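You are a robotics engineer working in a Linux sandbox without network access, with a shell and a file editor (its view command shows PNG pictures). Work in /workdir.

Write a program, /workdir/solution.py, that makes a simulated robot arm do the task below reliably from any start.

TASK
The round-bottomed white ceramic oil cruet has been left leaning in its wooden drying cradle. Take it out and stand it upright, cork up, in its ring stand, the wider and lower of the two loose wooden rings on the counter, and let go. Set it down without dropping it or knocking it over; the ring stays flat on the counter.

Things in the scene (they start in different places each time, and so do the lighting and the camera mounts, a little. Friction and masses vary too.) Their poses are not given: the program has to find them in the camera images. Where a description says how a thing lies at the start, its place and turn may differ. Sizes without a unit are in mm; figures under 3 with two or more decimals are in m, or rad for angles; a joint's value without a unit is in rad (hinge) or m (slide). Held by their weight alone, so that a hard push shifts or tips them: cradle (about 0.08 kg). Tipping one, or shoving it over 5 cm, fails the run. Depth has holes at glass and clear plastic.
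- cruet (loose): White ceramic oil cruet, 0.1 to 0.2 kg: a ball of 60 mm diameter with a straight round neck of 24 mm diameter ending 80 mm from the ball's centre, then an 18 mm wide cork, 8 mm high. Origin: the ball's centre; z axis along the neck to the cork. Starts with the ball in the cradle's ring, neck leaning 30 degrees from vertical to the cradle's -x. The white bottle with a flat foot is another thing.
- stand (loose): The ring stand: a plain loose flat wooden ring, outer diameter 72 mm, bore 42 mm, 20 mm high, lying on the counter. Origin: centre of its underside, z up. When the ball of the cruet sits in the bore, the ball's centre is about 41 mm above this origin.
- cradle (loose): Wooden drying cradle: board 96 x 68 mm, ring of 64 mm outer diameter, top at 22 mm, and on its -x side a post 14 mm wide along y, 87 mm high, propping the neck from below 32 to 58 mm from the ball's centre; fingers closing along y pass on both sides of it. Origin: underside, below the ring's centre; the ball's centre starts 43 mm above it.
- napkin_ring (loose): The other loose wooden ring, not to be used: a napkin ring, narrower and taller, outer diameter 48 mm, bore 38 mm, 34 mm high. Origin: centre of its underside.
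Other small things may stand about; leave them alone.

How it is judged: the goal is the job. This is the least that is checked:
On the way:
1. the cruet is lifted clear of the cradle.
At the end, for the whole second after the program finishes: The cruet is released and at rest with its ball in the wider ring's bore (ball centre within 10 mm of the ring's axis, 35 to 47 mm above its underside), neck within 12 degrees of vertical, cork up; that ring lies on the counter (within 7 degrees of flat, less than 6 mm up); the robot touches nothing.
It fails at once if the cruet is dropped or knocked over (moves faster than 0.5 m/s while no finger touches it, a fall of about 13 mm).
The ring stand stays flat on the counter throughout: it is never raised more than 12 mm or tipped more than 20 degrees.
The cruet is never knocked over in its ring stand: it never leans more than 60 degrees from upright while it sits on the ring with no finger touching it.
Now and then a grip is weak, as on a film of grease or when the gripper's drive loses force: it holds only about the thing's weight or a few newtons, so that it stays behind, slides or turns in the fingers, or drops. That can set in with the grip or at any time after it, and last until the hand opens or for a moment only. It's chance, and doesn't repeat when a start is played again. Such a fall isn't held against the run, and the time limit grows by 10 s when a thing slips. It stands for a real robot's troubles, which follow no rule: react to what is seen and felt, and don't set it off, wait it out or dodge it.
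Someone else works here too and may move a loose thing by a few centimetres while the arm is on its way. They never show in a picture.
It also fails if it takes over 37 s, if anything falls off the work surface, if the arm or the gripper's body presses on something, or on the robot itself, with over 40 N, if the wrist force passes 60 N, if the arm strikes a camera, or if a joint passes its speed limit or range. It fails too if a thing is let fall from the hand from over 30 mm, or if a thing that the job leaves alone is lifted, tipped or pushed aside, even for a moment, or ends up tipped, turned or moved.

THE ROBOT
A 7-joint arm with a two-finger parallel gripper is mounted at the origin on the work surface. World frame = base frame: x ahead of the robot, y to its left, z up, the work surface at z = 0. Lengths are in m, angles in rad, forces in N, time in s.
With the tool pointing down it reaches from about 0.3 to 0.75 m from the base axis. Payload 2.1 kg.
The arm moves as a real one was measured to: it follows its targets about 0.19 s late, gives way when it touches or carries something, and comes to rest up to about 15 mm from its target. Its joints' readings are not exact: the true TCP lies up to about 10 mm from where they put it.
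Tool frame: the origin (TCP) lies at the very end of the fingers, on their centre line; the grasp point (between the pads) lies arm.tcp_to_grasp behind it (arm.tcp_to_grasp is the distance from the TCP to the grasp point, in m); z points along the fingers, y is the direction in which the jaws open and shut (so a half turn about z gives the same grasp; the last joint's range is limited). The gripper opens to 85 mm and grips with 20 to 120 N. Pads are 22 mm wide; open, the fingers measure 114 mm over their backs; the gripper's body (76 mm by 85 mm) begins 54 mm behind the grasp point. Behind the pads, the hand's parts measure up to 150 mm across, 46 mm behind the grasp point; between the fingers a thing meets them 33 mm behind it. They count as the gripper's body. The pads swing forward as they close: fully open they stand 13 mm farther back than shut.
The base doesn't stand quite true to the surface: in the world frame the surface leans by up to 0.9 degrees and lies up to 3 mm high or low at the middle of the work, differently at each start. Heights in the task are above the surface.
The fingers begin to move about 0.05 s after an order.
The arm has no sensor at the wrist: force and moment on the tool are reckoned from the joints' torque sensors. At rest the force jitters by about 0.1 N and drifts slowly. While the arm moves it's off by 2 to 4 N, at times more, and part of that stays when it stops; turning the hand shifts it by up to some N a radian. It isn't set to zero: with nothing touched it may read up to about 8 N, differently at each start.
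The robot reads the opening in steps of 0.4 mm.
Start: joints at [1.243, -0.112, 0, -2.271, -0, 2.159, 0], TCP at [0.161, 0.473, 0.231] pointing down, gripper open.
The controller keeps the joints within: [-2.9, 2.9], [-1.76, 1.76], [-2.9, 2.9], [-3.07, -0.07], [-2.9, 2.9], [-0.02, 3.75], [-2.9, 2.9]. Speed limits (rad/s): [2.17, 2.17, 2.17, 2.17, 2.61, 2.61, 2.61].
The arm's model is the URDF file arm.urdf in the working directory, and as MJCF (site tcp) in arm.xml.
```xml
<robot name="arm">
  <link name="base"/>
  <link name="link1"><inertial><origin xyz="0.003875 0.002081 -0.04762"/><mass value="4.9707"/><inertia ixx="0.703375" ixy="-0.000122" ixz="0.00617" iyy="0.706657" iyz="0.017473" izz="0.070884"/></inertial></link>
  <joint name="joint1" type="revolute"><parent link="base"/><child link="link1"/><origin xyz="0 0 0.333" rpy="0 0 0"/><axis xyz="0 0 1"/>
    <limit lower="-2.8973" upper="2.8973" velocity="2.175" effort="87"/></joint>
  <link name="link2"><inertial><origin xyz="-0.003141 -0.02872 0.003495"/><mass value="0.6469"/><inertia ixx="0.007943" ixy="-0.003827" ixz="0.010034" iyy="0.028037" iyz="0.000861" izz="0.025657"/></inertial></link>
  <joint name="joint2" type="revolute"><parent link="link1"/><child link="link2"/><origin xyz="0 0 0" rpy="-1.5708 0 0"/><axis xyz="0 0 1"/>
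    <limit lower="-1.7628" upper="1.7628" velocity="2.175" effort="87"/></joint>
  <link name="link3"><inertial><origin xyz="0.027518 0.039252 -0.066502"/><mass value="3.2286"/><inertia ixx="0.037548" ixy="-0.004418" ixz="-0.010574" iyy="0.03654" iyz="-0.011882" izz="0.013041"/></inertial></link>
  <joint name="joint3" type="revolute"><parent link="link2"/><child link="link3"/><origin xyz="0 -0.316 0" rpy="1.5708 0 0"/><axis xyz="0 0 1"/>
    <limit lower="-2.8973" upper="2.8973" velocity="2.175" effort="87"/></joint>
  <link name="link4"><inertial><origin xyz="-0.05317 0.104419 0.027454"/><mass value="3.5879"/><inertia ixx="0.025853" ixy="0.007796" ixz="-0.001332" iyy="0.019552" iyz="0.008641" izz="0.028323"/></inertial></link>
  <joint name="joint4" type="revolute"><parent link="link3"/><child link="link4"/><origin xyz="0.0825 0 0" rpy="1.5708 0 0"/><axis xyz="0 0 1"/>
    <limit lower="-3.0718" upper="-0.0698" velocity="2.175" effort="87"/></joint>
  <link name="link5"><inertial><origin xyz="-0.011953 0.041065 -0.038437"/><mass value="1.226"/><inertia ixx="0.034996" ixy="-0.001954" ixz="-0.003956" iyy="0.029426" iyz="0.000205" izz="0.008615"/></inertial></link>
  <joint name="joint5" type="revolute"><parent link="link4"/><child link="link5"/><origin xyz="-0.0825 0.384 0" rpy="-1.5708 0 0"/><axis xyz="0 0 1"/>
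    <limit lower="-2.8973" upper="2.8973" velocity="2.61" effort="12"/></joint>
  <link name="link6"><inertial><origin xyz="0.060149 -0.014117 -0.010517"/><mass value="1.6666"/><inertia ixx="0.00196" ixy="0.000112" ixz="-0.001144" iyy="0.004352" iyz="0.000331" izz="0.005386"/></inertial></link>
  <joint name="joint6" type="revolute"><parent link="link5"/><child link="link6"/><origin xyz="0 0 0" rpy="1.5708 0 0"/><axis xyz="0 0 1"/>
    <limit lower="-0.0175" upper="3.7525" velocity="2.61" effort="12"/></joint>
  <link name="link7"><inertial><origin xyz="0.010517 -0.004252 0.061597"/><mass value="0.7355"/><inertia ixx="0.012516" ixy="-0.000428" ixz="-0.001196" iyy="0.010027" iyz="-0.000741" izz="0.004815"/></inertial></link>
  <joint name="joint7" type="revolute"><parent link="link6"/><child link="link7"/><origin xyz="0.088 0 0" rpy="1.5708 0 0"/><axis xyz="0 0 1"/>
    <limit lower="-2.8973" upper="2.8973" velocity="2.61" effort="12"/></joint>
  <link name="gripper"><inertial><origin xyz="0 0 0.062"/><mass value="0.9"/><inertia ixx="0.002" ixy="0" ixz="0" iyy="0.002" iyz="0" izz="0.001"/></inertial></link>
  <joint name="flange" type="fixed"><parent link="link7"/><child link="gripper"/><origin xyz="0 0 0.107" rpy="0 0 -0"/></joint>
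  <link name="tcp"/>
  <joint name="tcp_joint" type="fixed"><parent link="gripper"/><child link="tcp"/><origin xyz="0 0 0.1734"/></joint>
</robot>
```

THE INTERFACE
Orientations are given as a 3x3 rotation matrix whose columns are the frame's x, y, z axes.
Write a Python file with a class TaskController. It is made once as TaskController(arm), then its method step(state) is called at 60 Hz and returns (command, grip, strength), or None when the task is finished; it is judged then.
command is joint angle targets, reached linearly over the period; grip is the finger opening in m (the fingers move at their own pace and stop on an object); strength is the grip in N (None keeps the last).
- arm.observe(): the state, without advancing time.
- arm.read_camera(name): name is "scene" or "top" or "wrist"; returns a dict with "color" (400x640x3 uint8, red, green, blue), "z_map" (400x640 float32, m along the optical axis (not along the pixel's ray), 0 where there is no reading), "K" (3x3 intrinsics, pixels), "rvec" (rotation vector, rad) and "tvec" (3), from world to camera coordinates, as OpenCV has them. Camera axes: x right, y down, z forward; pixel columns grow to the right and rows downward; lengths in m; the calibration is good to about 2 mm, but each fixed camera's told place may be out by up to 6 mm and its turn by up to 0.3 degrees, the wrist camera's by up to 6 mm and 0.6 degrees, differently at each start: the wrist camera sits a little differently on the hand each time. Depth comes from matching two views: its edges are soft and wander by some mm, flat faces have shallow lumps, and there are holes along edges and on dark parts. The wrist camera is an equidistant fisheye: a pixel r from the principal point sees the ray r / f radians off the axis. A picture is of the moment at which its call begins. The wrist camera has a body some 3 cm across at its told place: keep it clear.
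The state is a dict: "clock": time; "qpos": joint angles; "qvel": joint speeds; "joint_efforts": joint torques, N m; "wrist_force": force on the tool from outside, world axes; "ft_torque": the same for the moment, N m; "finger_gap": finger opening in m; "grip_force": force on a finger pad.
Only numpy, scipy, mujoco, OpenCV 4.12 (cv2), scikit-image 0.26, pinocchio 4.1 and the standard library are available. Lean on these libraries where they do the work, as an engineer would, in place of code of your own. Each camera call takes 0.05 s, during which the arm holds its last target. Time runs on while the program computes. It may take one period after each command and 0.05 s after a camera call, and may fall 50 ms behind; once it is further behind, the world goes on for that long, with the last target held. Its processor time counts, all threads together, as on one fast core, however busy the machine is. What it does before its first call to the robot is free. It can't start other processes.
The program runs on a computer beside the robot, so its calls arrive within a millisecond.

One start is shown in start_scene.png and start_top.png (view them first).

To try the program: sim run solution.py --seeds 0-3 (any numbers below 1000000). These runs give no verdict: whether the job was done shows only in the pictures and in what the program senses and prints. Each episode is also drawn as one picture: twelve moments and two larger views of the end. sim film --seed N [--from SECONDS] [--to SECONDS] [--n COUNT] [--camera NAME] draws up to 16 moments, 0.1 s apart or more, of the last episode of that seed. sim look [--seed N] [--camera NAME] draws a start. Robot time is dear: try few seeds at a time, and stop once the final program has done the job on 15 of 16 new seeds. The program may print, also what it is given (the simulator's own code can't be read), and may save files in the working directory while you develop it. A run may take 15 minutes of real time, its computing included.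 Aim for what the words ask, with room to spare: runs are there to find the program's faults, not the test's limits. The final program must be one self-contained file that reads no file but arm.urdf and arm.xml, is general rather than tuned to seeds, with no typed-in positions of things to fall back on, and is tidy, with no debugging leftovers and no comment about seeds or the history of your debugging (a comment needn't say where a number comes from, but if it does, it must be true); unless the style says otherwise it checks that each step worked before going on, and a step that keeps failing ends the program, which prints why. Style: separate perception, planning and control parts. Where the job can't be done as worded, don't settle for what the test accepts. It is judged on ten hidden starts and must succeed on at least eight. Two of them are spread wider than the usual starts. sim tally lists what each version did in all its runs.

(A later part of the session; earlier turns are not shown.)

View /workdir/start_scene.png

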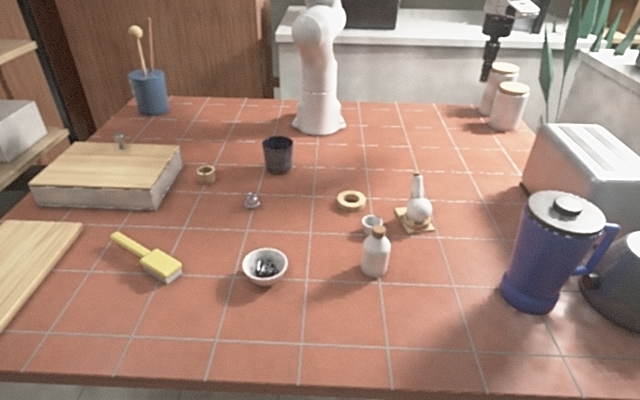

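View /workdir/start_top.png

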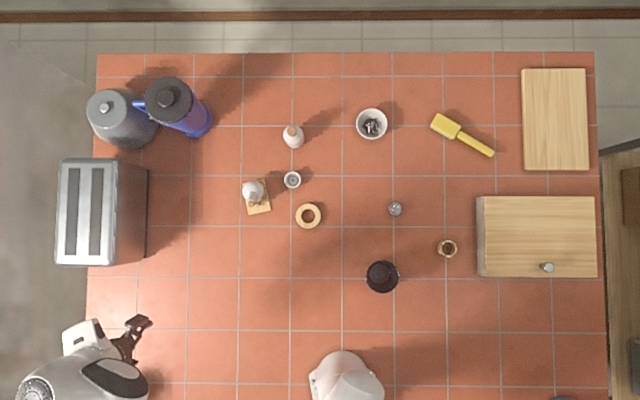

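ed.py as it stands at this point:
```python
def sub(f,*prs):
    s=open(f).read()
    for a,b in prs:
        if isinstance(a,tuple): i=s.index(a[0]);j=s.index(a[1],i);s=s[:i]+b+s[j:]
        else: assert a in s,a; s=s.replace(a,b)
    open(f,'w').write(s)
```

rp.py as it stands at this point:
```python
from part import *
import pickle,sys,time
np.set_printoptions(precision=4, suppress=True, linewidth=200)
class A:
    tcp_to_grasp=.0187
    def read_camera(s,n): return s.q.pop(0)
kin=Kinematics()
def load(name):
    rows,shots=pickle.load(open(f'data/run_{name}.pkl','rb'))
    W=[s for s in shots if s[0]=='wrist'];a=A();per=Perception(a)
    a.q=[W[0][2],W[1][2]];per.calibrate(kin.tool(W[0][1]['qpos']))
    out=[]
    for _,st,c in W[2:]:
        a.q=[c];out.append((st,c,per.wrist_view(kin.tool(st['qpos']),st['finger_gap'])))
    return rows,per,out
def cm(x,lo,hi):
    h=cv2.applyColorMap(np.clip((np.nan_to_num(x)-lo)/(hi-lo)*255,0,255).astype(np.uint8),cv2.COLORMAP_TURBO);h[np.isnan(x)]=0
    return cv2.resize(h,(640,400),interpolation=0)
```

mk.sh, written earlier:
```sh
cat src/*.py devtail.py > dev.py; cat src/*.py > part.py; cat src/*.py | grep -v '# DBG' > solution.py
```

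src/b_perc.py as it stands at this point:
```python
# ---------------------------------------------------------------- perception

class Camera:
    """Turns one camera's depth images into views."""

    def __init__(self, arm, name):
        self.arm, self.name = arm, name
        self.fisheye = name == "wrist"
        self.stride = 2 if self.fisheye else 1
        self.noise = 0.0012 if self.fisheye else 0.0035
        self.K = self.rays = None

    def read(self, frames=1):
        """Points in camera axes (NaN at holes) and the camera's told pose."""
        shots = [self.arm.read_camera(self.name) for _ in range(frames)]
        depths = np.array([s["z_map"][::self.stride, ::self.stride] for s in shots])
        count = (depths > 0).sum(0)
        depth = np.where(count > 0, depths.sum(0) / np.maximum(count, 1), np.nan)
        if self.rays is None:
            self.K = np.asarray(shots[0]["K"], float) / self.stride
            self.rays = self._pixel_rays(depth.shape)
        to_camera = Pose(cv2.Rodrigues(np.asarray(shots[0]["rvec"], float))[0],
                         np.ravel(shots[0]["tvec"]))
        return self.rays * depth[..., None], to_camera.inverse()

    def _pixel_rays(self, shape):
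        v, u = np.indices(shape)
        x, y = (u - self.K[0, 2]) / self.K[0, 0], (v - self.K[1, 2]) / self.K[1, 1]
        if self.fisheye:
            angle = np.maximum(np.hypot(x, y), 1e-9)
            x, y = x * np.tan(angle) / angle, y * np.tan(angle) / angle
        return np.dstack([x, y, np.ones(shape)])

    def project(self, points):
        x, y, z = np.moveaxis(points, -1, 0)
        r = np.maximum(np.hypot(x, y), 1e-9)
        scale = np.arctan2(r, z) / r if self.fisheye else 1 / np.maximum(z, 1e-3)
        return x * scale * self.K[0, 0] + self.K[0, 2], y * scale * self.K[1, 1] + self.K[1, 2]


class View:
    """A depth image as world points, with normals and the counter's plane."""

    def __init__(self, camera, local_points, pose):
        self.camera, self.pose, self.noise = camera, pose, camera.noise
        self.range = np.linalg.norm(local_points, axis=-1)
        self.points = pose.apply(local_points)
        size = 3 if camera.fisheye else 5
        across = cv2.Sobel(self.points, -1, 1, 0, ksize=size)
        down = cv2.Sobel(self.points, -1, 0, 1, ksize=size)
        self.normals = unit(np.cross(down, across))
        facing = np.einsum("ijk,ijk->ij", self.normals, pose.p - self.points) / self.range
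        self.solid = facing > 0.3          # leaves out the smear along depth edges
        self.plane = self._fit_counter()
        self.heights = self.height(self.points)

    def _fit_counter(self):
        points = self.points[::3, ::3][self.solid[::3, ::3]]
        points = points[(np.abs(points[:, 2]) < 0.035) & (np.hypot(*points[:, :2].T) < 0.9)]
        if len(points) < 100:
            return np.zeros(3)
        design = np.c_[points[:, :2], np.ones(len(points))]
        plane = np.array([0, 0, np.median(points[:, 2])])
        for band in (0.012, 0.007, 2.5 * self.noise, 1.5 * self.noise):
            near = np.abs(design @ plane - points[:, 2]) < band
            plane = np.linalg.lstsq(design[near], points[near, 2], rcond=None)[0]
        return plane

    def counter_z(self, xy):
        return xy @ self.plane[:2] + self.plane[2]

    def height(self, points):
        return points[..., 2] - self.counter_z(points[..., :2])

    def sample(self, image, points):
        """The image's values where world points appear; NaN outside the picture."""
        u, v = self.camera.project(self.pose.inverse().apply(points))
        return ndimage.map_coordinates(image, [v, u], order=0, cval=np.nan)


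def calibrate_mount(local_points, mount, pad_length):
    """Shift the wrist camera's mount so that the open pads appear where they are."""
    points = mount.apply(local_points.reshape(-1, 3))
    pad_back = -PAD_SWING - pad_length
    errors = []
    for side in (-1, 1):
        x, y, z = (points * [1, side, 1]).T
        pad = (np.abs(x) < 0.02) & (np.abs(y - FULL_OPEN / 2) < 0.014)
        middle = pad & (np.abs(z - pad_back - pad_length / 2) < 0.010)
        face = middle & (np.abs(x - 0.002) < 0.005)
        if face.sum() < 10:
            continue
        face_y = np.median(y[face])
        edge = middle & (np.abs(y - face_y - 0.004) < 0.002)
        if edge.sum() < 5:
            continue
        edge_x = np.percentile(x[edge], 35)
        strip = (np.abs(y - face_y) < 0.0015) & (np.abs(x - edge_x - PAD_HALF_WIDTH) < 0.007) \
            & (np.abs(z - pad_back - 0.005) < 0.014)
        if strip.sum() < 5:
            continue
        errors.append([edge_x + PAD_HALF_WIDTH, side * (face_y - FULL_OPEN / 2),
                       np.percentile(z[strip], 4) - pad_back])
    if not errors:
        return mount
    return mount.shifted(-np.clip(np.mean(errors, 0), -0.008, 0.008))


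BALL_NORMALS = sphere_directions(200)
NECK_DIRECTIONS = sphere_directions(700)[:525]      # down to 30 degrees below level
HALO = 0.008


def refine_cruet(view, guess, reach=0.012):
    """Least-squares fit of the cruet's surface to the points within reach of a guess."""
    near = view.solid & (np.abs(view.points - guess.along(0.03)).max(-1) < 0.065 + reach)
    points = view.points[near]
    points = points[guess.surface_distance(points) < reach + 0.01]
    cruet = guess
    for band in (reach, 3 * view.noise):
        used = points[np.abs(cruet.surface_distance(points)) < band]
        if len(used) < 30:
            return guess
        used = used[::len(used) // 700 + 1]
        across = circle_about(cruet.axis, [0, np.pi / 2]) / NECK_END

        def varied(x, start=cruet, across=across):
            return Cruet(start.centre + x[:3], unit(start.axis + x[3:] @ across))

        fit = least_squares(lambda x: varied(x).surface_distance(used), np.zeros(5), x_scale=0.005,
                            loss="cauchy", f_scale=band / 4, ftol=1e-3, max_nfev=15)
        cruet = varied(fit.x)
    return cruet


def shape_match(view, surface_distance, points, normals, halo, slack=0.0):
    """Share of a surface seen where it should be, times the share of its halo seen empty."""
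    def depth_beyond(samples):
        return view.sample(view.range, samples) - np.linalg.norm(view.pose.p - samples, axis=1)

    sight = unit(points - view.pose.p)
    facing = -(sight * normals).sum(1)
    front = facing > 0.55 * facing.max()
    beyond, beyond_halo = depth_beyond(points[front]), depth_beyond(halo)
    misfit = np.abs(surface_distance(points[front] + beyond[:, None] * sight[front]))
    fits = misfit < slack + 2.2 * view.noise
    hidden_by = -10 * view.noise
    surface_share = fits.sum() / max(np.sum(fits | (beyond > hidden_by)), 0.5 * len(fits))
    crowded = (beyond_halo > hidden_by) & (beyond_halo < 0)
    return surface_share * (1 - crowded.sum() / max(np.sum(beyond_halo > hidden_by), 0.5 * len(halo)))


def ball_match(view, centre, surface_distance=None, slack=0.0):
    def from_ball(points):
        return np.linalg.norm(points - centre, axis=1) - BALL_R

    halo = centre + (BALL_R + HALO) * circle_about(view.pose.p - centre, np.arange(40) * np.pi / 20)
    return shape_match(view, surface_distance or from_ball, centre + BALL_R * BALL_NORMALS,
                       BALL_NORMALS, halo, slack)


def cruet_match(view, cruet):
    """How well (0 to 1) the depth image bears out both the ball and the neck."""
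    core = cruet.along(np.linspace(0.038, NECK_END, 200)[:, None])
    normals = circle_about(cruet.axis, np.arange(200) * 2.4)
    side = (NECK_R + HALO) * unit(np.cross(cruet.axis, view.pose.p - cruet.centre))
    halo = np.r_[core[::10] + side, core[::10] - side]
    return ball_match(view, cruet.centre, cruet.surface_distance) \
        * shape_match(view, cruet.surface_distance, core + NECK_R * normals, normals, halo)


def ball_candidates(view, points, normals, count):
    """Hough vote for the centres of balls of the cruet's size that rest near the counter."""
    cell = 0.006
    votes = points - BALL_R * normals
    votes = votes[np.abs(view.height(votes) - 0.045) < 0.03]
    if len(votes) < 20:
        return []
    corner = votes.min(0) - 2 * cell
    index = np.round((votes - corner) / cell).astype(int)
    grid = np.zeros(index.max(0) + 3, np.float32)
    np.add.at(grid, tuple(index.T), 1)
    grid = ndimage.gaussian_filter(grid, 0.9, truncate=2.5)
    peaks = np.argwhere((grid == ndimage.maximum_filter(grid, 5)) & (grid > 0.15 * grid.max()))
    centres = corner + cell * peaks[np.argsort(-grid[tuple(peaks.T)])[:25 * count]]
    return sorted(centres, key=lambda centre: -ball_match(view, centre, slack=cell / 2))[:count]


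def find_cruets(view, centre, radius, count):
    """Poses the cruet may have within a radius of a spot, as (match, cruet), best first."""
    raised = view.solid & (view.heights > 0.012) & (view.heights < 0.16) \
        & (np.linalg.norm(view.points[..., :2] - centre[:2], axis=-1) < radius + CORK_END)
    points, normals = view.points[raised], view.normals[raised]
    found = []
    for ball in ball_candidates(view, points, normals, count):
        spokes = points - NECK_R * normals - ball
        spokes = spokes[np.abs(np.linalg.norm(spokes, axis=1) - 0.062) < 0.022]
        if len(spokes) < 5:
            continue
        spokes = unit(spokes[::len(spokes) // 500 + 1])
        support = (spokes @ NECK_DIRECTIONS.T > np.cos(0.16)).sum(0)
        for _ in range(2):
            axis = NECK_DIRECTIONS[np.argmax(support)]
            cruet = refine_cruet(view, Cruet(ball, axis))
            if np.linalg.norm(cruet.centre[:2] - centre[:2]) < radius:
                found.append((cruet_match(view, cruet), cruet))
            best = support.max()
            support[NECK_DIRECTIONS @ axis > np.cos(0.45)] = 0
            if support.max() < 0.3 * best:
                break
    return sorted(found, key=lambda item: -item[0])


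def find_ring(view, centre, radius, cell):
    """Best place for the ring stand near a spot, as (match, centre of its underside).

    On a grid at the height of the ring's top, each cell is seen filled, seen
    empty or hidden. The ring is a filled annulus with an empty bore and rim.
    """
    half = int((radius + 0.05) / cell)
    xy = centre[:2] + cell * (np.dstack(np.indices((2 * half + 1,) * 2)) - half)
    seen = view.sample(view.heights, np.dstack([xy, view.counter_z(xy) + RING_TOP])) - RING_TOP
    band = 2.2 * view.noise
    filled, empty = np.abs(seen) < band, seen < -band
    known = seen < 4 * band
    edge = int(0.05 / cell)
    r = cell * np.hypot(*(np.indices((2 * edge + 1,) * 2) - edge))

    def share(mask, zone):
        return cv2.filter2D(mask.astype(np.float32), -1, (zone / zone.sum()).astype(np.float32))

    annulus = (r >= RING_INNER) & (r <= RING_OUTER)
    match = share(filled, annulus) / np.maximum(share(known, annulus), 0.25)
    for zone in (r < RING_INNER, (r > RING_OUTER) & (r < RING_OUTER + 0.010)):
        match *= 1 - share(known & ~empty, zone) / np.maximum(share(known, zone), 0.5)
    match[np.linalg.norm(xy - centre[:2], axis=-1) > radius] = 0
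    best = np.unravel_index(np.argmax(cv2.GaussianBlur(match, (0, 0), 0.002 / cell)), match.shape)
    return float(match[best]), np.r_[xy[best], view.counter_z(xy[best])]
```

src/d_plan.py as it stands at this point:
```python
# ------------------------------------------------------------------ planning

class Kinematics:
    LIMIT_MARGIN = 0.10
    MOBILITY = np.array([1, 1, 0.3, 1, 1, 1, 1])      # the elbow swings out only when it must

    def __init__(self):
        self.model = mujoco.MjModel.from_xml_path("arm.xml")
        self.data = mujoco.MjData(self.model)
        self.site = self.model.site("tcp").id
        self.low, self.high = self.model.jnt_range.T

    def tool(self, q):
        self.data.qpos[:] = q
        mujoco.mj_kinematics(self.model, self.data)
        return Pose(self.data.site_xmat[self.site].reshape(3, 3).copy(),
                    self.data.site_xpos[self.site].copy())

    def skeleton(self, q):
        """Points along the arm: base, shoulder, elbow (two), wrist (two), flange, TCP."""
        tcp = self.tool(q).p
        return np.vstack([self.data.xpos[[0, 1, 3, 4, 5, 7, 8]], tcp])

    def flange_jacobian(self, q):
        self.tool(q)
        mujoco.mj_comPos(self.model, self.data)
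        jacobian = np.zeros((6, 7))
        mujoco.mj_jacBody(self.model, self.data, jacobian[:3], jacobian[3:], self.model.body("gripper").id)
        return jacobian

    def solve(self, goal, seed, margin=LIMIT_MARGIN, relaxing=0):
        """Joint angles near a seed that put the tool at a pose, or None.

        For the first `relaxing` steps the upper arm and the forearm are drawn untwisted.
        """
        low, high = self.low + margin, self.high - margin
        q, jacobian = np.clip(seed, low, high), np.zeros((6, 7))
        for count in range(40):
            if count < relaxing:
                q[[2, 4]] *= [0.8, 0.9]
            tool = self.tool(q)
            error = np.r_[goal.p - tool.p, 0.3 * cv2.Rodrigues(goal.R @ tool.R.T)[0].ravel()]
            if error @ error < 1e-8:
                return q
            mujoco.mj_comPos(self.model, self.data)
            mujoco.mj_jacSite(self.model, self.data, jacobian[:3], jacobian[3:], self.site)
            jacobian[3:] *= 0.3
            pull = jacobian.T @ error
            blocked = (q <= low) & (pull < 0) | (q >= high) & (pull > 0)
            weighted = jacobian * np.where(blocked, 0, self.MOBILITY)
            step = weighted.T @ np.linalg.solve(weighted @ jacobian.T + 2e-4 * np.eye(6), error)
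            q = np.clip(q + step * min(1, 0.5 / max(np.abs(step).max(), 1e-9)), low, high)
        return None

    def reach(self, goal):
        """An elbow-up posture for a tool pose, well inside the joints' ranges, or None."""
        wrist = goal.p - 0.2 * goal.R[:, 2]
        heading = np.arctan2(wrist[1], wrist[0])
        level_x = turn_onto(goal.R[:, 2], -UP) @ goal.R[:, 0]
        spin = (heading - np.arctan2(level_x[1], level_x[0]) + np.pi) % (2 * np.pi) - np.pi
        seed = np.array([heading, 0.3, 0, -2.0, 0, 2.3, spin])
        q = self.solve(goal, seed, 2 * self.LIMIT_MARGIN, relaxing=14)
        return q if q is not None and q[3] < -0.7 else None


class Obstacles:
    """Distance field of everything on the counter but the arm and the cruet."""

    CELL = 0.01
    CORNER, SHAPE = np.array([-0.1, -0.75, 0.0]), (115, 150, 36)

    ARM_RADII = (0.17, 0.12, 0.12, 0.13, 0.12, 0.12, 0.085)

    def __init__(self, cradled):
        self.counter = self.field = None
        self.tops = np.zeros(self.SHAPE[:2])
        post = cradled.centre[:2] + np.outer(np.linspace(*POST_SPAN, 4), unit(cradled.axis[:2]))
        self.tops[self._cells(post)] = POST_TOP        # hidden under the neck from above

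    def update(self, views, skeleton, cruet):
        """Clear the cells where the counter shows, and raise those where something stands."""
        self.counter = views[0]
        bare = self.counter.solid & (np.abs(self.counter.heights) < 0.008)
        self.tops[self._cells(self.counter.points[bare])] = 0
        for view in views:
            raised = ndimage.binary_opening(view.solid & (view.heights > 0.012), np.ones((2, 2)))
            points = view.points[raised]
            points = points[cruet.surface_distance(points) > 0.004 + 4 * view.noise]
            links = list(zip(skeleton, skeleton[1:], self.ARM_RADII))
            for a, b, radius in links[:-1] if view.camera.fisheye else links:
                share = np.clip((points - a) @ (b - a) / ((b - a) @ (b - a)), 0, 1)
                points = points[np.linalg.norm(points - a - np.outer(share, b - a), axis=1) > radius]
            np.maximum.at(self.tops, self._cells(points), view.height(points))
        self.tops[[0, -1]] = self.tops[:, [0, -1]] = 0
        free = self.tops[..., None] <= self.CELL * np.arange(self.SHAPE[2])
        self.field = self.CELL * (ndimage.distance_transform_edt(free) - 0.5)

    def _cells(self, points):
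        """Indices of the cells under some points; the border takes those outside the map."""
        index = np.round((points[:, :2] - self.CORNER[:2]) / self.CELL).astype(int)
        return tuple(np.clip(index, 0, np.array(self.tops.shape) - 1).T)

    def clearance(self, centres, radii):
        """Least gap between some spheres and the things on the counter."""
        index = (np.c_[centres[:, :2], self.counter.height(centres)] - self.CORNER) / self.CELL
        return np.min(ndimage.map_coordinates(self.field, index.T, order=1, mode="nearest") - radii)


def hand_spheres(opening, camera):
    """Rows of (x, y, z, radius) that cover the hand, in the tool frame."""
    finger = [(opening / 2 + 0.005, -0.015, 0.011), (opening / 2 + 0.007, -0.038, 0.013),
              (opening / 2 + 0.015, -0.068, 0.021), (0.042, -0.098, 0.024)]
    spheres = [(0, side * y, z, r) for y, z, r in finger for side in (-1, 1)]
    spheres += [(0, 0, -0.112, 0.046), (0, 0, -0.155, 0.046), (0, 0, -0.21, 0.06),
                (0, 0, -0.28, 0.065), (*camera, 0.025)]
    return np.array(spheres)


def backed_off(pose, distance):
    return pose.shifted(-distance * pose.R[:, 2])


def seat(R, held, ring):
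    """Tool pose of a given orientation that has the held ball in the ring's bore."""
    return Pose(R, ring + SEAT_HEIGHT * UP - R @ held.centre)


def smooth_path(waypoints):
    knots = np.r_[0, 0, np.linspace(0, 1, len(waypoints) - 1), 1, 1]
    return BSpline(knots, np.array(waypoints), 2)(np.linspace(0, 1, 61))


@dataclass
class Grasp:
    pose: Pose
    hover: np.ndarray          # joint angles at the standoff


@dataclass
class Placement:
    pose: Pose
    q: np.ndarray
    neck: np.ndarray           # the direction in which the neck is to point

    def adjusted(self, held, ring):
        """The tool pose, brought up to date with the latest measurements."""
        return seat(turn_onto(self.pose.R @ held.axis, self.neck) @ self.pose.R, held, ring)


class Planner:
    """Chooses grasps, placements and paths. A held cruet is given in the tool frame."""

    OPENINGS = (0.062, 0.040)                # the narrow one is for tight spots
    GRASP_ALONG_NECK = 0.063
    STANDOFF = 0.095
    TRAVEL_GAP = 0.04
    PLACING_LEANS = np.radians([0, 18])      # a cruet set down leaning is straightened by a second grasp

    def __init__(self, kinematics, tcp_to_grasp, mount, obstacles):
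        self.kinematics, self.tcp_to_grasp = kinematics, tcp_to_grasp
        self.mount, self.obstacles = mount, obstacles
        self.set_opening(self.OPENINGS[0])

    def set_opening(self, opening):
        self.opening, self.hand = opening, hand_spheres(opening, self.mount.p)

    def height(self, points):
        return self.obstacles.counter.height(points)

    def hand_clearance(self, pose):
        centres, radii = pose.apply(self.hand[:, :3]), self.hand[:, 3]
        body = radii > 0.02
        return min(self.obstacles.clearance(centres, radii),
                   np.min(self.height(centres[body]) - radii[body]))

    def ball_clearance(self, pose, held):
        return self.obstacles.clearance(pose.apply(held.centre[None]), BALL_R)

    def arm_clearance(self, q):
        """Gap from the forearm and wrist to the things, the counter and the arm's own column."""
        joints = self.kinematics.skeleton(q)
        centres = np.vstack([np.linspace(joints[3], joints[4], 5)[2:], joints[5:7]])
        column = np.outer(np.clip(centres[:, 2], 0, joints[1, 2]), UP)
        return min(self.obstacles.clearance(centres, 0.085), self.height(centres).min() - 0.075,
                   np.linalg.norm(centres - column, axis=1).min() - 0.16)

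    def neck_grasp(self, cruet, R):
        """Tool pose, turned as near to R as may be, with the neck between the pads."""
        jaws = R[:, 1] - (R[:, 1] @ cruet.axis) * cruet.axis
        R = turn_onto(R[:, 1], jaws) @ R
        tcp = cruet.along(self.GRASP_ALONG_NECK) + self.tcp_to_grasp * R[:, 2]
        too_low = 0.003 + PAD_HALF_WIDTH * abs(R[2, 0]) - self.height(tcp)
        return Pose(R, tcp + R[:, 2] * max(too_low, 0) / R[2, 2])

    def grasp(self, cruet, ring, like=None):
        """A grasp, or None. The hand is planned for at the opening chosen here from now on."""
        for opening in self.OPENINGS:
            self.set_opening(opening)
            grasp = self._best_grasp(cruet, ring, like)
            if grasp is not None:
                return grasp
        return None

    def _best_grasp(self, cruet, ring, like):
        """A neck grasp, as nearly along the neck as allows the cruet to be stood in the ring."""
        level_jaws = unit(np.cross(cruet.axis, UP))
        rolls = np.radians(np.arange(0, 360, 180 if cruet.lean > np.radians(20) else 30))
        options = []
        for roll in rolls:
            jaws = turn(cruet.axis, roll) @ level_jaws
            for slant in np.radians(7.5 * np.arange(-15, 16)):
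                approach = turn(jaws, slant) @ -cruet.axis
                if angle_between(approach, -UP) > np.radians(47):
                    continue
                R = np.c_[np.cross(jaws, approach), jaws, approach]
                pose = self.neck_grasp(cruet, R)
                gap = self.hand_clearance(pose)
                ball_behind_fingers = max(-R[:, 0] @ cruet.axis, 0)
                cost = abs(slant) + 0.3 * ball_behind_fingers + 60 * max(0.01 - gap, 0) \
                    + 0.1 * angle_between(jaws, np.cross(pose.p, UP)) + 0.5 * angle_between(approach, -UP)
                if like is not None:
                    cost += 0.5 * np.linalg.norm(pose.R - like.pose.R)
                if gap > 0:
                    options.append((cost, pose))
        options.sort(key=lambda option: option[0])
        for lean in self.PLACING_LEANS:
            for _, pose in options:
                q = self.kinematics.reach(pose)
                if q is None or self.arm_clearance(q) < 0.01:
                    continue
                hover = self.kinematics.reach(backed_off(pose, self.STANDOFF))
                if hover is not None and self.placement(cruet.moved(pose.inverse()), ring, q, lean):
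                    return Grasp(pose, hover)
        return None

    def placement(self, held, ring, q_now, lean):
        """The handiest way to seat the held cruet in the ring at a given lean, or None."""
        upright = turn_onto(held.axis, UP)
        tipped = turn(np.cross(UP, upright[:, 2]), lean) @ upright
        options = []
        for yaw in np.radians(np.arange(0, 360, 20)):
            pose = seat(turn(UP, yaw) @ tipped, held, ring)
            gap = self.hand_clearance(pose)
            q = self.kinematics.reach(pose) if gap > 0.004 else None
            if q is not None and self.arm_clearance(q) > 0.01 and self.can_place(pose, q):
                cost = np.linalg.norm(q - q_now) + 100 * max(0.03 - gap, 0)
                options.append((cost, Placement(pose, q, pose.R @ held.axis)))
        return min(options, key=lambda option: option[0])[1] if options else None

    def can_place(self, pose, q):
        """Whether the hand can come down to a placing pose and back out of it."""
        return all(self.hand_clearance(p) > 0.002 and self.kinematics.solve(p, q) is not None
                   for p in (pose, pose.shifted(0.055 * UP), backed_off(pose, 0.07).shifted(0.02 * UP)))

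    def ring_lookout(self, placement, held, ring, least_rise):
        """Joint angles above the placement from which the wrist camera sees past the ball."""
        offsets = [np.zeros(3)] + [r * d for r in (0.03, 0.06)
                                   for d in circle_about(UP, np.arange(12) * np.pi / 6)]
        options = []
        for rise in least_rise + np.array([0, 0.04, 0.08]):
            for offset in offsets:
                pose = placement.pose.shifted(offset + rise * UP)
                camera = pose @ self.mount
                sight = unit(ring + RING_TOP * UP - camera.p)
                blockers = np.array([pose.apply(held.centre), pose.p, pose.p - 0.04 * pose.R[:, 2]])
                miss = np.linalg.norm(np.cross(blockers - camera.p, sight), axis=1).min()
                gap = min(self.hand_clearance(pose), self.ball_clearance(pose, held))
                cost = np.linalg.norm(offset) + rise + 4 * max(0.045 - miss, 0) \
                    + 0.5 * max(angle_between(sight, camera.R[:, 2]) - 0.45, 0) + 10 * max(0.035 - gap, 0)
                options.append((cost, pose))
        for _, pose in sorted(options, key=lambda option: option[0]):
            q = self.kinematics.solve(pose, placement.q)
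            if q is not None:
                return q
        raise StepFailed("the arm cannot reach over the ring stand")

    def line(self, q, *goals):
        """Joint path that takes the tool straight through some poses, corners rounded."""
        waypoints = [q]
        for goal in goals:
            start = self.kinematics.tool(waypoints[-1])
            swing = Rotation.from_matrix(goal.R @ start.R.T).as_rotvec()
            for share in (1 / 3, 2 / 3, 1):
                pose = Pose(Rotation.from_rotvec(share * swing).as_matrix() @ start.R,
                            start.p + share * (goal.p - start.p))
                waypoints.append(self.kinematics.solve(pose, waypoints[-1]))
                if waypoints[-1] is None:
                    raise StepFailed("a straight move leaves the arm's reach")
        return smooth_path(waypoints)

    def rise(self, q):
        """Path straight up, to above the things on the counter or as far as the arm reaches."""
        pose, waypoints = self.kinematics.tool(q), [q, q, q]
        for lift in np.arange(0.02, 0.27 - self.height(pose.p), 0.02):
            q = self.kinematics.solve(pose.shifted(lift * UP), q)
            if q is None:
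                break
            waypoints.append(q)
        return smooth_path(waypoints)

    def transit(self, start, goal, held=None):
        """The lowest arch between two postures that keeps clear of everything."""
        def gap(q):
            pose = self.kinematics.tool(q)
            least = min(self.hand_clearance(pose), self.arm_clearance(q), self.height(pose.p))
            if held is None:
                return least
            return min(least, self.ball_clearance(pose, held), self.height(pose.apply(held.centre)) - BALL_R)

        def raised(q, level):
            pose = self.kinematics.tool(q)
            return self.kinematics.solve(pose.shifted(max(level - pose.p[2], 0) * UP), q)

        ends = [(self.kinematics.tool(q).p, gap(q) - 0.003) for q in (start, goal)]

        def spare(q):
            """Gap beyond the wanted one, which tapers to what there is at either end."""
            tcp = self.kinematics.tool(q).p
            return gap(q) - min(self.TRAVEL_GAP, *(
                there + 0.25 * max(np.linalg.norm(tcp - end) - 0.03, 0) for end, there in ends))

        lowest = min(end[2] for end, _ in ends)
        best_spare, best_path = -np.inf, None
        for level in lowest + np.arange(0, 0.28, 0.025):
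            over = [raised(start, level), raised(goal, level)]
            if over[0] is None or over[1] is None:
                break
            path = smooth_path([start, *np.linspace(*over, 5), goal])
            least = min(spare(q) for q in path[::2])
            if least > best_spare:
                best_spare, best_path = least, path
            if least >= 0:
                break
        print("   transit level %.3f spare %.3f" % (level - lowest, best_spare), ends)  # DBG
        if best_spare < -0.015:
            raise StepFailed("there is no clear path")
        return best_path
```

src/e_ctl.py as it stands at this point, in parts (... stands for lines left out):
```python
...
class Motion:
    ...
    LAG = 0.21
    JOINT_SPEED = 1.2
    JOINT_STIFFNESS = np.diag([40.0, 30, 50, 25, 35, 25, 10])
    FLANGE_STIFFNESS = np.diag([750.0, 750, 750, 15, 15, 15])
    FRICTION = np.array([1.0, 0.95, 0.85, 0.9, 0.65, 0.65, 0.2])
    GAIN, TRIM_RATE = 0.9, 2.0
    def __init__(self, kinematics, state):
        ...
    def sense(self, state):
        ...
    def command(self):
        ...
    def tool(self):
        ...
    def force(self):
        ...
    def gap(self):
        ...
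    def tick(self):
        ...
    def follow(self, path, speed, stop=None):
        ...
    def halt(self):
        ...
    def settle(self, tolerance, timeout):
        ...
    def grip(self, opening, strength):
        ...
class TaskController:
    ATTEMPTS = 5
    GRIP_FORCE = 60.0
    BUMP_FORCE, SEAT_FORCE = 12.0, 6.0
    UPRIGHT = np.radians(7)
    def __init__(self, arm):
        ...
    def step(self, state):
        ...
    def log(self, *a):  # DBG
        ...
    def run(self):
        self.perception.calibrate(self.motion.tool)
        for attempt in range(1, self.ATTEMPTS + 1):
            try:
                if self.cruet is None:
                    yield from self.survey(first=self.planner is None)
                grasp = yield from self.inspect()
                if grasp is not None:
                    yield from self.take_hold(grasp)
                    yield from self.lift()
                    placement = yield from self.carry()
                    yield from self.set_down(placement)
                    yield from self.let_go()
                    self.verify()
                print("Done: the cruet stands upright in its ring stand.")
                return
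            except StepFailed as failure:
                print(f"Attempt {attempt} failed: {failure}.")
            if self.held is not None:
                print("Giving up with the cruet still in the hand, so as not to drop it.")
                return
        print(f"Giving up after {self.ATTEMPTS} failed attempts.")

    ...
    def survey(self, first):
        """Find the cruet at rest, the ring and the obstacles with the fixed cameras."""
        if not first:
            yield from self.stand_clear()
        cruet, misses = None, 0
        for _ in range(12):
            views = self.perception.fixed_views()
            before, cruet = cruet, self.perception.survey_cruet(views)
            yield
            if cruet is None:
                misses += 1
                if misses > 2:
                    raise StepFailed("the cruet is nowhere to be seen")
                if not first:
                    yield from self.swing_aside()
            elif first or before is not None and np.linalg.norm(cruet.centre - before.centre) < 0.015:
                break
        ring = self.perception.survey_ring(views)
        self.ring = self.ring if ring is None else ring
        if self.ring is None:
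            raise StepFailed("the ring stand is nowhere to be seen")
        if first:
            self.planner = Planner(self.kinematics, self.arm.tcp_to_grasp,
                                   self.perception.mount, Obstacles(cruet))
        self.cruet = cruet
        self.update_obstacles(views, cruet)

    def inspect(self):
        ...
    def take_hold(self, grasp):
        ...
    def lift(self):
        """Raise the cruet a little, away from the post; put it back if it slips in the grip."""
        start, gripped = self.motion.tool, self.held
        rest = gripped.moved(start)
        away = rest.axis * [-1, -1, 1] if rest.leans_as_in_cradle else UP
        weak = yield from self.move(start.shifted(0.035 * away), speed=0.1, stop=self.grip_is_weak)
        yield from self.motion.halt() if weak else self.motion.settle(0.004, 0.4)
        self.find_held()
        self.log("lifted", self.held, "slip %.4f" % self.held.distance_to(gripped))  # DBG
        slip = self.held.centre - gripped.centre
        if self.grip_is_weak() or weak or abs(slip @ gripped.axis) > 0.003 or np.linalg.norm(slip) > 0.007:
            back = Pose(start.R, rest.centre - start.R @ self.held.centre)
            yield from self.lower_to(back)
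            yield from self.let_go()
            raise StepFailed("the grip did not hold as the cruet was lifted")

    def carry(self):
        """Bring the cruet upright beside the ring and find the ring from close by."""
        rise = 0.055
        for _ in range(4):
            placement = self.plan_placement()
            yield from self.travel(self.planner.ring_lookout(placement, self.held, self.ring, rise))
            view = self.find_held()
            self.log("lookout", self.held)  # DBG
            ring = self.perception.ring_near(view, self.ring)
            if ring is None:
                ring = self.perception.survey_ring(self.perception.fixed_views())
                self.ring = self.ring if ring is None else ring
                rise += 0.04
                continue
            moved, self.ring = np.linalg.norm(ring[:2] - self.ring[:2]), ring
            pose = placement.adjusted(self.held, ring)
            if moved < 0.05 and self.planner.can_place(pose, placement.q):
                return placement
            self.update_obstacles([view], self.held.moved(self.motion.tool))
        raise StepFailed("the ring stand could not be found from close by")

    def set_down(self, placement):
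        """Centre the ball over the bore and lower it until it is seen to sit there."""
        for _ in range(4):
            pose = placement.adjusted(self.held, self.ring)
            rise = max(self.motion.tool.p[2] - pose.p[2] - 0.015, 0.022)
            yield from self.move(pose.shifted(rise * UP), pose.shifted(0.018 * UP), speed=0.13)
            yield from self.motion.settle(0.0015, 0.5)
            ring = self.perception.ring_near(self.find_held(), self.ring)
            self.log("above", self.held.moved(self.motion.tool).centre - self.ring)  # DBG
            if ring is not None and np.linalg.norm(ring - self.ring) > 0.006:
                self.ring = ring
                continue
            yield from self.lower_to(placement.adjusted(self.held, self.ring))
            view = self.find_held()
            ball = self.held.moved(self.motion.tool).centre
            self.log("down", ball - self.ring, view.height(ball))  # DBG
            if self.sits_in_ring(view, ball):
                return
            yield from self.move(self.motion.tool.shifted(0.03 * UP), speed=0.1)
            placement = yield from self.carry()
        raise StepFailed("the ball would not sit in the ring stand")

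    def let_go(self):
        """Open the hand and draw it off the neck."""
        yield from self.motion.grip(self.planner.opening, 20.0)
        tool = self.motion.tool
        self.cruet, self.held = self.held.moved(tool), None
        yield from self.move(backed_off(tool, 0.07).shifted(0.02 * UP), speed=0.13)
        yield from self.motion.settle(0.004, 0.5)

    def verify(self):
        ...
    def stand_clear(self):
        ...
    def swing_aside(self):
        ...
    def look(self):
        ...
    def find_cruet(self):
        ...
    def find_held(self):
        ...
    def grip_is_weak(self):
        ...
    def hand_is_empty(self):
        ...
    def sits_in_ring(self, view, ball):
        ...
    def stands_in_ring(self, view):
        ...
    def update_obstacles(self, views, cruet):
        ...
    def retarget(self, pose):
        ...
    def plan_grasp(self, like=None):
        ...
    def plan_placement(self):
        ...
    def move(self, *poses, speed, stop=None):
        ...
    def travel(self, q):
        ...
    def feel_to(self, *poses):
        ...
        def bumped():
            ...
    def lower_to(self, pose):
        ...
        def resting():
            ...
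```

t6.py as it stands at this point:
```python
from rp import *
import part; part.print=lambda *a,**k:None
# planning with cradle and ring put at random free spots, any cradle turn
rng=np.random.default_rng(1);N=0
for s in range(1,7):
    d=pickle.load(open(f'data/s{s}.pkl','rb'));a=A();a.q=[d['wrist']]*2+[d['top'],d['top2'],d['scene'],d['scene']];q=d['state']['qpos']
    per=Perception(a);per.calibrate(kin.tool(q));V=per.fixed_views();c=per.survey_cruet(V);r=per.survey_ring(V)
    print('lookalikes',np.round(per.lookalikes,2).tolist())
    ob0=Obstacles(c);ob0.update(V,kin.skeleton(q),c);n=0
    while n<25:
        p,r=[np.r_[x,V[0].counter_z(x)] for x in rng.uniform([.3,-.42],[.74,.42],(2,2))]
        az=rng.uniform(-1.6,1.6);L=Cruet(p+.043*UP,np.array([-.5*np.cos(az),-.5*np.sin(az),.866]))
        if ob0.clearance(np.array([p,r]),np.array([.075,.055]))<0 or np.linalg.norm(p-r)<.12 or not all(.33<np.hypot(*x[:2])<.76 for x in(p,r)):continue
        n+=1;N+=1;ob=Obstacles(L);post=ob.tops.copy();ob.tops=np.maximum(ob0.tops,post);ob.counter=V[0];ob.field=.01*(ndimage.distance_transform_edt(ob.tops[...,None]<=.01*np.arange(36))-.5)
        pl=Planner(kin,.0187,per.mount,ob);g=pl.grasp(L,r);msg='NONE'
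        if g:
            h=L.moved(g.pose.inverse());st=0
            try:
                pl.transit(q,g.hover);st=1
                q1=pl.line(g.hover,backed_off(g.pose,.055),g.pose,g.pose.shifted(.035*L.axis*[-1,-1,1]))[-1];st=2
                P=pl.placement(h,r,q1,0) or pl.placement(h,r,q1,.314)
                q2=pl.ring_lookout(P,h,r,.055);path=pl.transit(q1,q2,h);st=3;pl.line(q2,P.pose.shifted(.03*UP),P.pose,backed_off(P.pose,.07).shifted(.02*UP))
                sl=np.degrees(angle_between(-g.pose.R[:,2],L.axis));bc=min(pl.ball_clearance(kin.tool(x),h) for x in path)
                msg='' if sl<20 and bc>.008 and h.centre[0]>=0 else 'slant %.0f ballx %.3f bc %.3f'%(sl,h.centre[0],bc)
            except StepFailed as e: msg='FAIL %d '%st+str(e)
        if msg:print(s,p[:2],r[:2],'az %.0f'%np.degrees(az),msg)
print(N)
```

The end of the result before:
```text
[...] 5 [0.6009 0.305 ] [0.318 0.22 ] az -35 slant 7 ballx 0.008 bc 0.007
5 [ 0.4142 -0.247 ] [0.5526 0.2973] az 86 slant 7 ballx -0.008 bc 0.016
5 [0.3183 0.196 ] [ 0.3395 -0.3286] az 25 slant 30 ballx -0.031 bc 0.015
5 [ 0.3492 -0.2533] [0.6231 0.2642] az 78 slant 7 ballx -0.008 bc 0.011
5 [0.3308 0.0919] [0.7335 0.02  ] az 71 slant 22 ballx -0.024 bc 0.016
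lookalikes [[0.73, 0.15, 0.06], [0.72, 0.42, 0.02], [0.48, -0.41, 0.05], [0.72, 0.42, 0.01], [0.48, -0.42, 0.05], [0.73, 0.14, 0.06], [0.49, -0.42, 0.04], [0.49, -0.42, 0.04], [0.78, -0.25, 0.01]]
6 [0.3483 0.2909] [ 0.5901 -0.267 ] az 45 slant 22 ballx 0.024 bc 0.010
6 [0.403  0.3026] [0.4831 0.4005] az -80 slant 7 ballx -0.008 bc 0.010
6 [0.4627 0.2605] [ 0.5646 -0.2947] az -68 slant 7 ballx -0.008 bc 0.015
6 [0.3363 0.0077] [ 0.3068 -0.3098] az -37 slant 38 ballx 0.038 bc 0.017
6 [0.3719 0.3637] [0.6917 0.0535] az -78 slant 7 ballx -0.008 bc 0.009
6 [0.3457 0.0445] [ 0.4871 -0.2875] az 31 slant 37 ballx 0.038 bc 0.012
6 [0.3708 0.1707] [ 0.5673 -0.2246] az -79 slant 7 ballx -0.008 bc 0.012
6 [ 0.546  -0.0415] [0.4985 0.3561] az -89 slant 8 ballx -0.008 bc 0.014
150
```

```bash
cd /workdir; python - <<'E'
from ed import sub
sub('src/b_perc.py',
 (("def find_ring(","    edge = int(0.05"),'''def slice_at_ring_top(view, centre, radius, cell):
    """A grid at the height of the ring's top: its cells' places, and which are seen filled, empty, at all."""
    half = int(radius / cell)
    xy = centre[:2] + cell * (np.dstack(np.indices((2 * half + 1,) * 2)) - half)
    seen = view.sample(view.heights, np.dstack([xy, view.counter_z(xy) + RING_TOP])) - RING_TOP
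    band = 2.2 * view.noise
    return xy, np.abs(seen) < band, seen < -band, seen < 4 * band


def ring_has_moved(view, ring):
    """Whether what shows round the held ball contradicts the ring's known place."""
    xy, filled, empty, _ = slice_at_ring_top(view, ring, 0.05, 0.001)
    r = np.linalg.norm(xy - ring[:2], axis=-1)
    wood = (r > RING_INNER + 0.004) & (r < RING_OUTER - 0.004)
    air = (r > RING_OUTER + 0.005) & (r < RING_OUTER + 0.013)
    print("   moved? %.3f" % (np.sum(wood & empty | air & filled) / wood.sum()))  # DBG
    return np.sum(wood & empty | air & filled) > 0.05 * wood.sum()


def find_ring(view, centre, radius, cell):
    """Best place for the ring stand near a spot, as (match, centre of its underside).

    At the height of its top, the ring is a filled annulus with an empty bore and rim.
    """
    xy, filled, empty, known = slice_at_ring_top(view, centre, radius + 0.05, cell)
'''))
sub('src/d_plan.py',
 (("                hover = self.kinematics.reach(backed_off","        return None\n\n    def placement"),'''                hover = self.kinematics.reach(backed_off(pose, self.STANDOFF))
                if hover is None:
                    continue
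                try:
                    self.line(hover, pose, lifted(pose, cruet))
                except StepFailed:
                    continue
                if self.placement(cruet.moved(pose.inverse()), ring, q, lean) is not None:
                    return Grasp(pose, hover)
'''),
 ("def seat(",'''def lifted(pose, cruet):
    """The tool pose a little higher; out of the cradle, the way slants off the post."""
    return pose.shifted(0.035 * (cruet.axis * [-1, -1, 1] if cruet.leans_as_in_cradle else UP))


def withdrawn(pose):
    return backed_off(pose, 0.07).shifted(0.02 * UP)


def seat('''),
 ("pose.shifted(0.055 * UP), backed_off(pose, 0.07).shifted(0.02 * UP)))","pose.shifted(0.055 * UP), withdrawn(pose)))"))
sub('src/e_ctl.py',
 ("        away = rest.axis * [-1, -1, 1] if rest.leans_as_in_cradle else UP\n",""),
 ("start.shifted(0.035 * away)","lifted(start, rest)"),
 ("Raise the cruet a little, away from the post; put it back if it slips in the grip.","Raise the cruet a little; put it back if the grip is felt or seen to give."),
 ("backed_off(tool, 0.07).shifted(0.02 * UP)","withdrawn(tool)"),
 ("                break\n        ring = self.perception.survey_ring(views)","                break\n        else:\n            raise StepFailed(\"the cruet does not come to rest\")\n        ring = self.perception.survey_ring(views)"),
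 (("        for _ in range(4):\n            pose = placement.adjusted(self.held, self.ring)","        raise StepFailed(\"the ball would not"),'''        confirmed = False
        for _ in range(4):
            pose = placement.adjusted(self.held, self.ring)
            rise = max(self.motion.tool.p[2] - pose.p[2] - 0.015, 0.022)
            yield from self.move(pose.shifted(rise * UP), pose.shifted(0.018 * UP),
                                 speed=0.13, stop=self.hand_is_empty)
            yield from self.motion.settle(0.0015, 0.5)
            view = self.find_held()
            self.log("above", self.held.moved(self.motion.tool).centre - self.ring)  # DBG
            if confirmed or not ring_has_moved(view, self.ring):
                yield from self.lower_to(placement.adjusted(self.held, self.ring))
                view = self.find_held()
                ball = self.held.moved(self.motion.tool).centre
                self.log("down", ball - self.ring, view.height(ball))  # DBG
                if self.sits_in_ring(view, ball):
                    return
                yield from self.move(self.motion.tool.shifted(0.03 * UP), speed=0.1)
            before = self.ring
            placement = yield from self.carry()
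            confirmed = np.linalg.norm(self.ring - before) < 0.004
'''),
 ('''                print("Done: the cruet stands upright in its ring stand.")
''','''                off_centre = np.linalg.norm(self.cruet.centre[:2] - self.ring[:2])
                print(f"Done: the cruet stands in its ring stand, {1000 * off_centre:.1f} mm off centre "
                      f"and {np.degrees(self.cruet.lean):.1f} degrees from upright.")
'''))
E
sh mk.sh; OMP_NUM_THREADS=1 python t6.py | grep -E "FAIL|NONE|Error"; cat > t7.py <<'E'
from rp import *
import part
for n in ('407828','34430','202776','377782','115021','7736'):
    rows,per,o=load(n);T=kin.tool(o[6][0]['qpos']);_,r=find_ring(o[5][2],T.p,.09,.003);_,r=find_ring(o[5][2],r,.008,.0007)
    part.print=lambda *a,**k:print(a[0].split()[-1],end=' ')
    for d in [np.zeros(3),*(.012*circle_about(UP,np.arange(6)*1.047))]: ring_has_moved(o[6][2],r+d)
    print()
part.print=lambda *a,**k:None;I=[]
for s in range(1,7):
    d=pickle.load(open(f'data/s{s}.pkl','rb'));a=A();a.q=[d['wrist']]*2+[d['top'],d['top2'],d['scene'],d['scene']];q=d['state']['qpos']
    per=Perception(a);per.calibrate(kin.tool(q));V=per.fixed_views();c=per.survey_cruet(V);ob=Obstacles(c);ob.update(V,kin.skeleton(q),c);I.append(cm(ob.tops[::-1,::-1],0,.15))
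cv2.imwrite('a.png',np.vstack([np.hstack(I[:2]),np.hstack(I[2:4]),np.hstack(I[4:])]))
E
python t7.py
```

View /workdir/a.png

```text
0.004 0.321 0.343 0.346 0.357 0.298 0.297 
0.002 0.401 0.399 0.361 0.207 0.235 0.343 
0.003 0.323 0.388 0.448 0.339 0.227 0.236 
0.000 0.369 0.293 0.288 0.287 0.373 0.416 
0.004 0.371 0.265 0.278 0.322 0.372 0.418 
0.000 0.303 0.305 0.341 0.331 0.337 0.328
```

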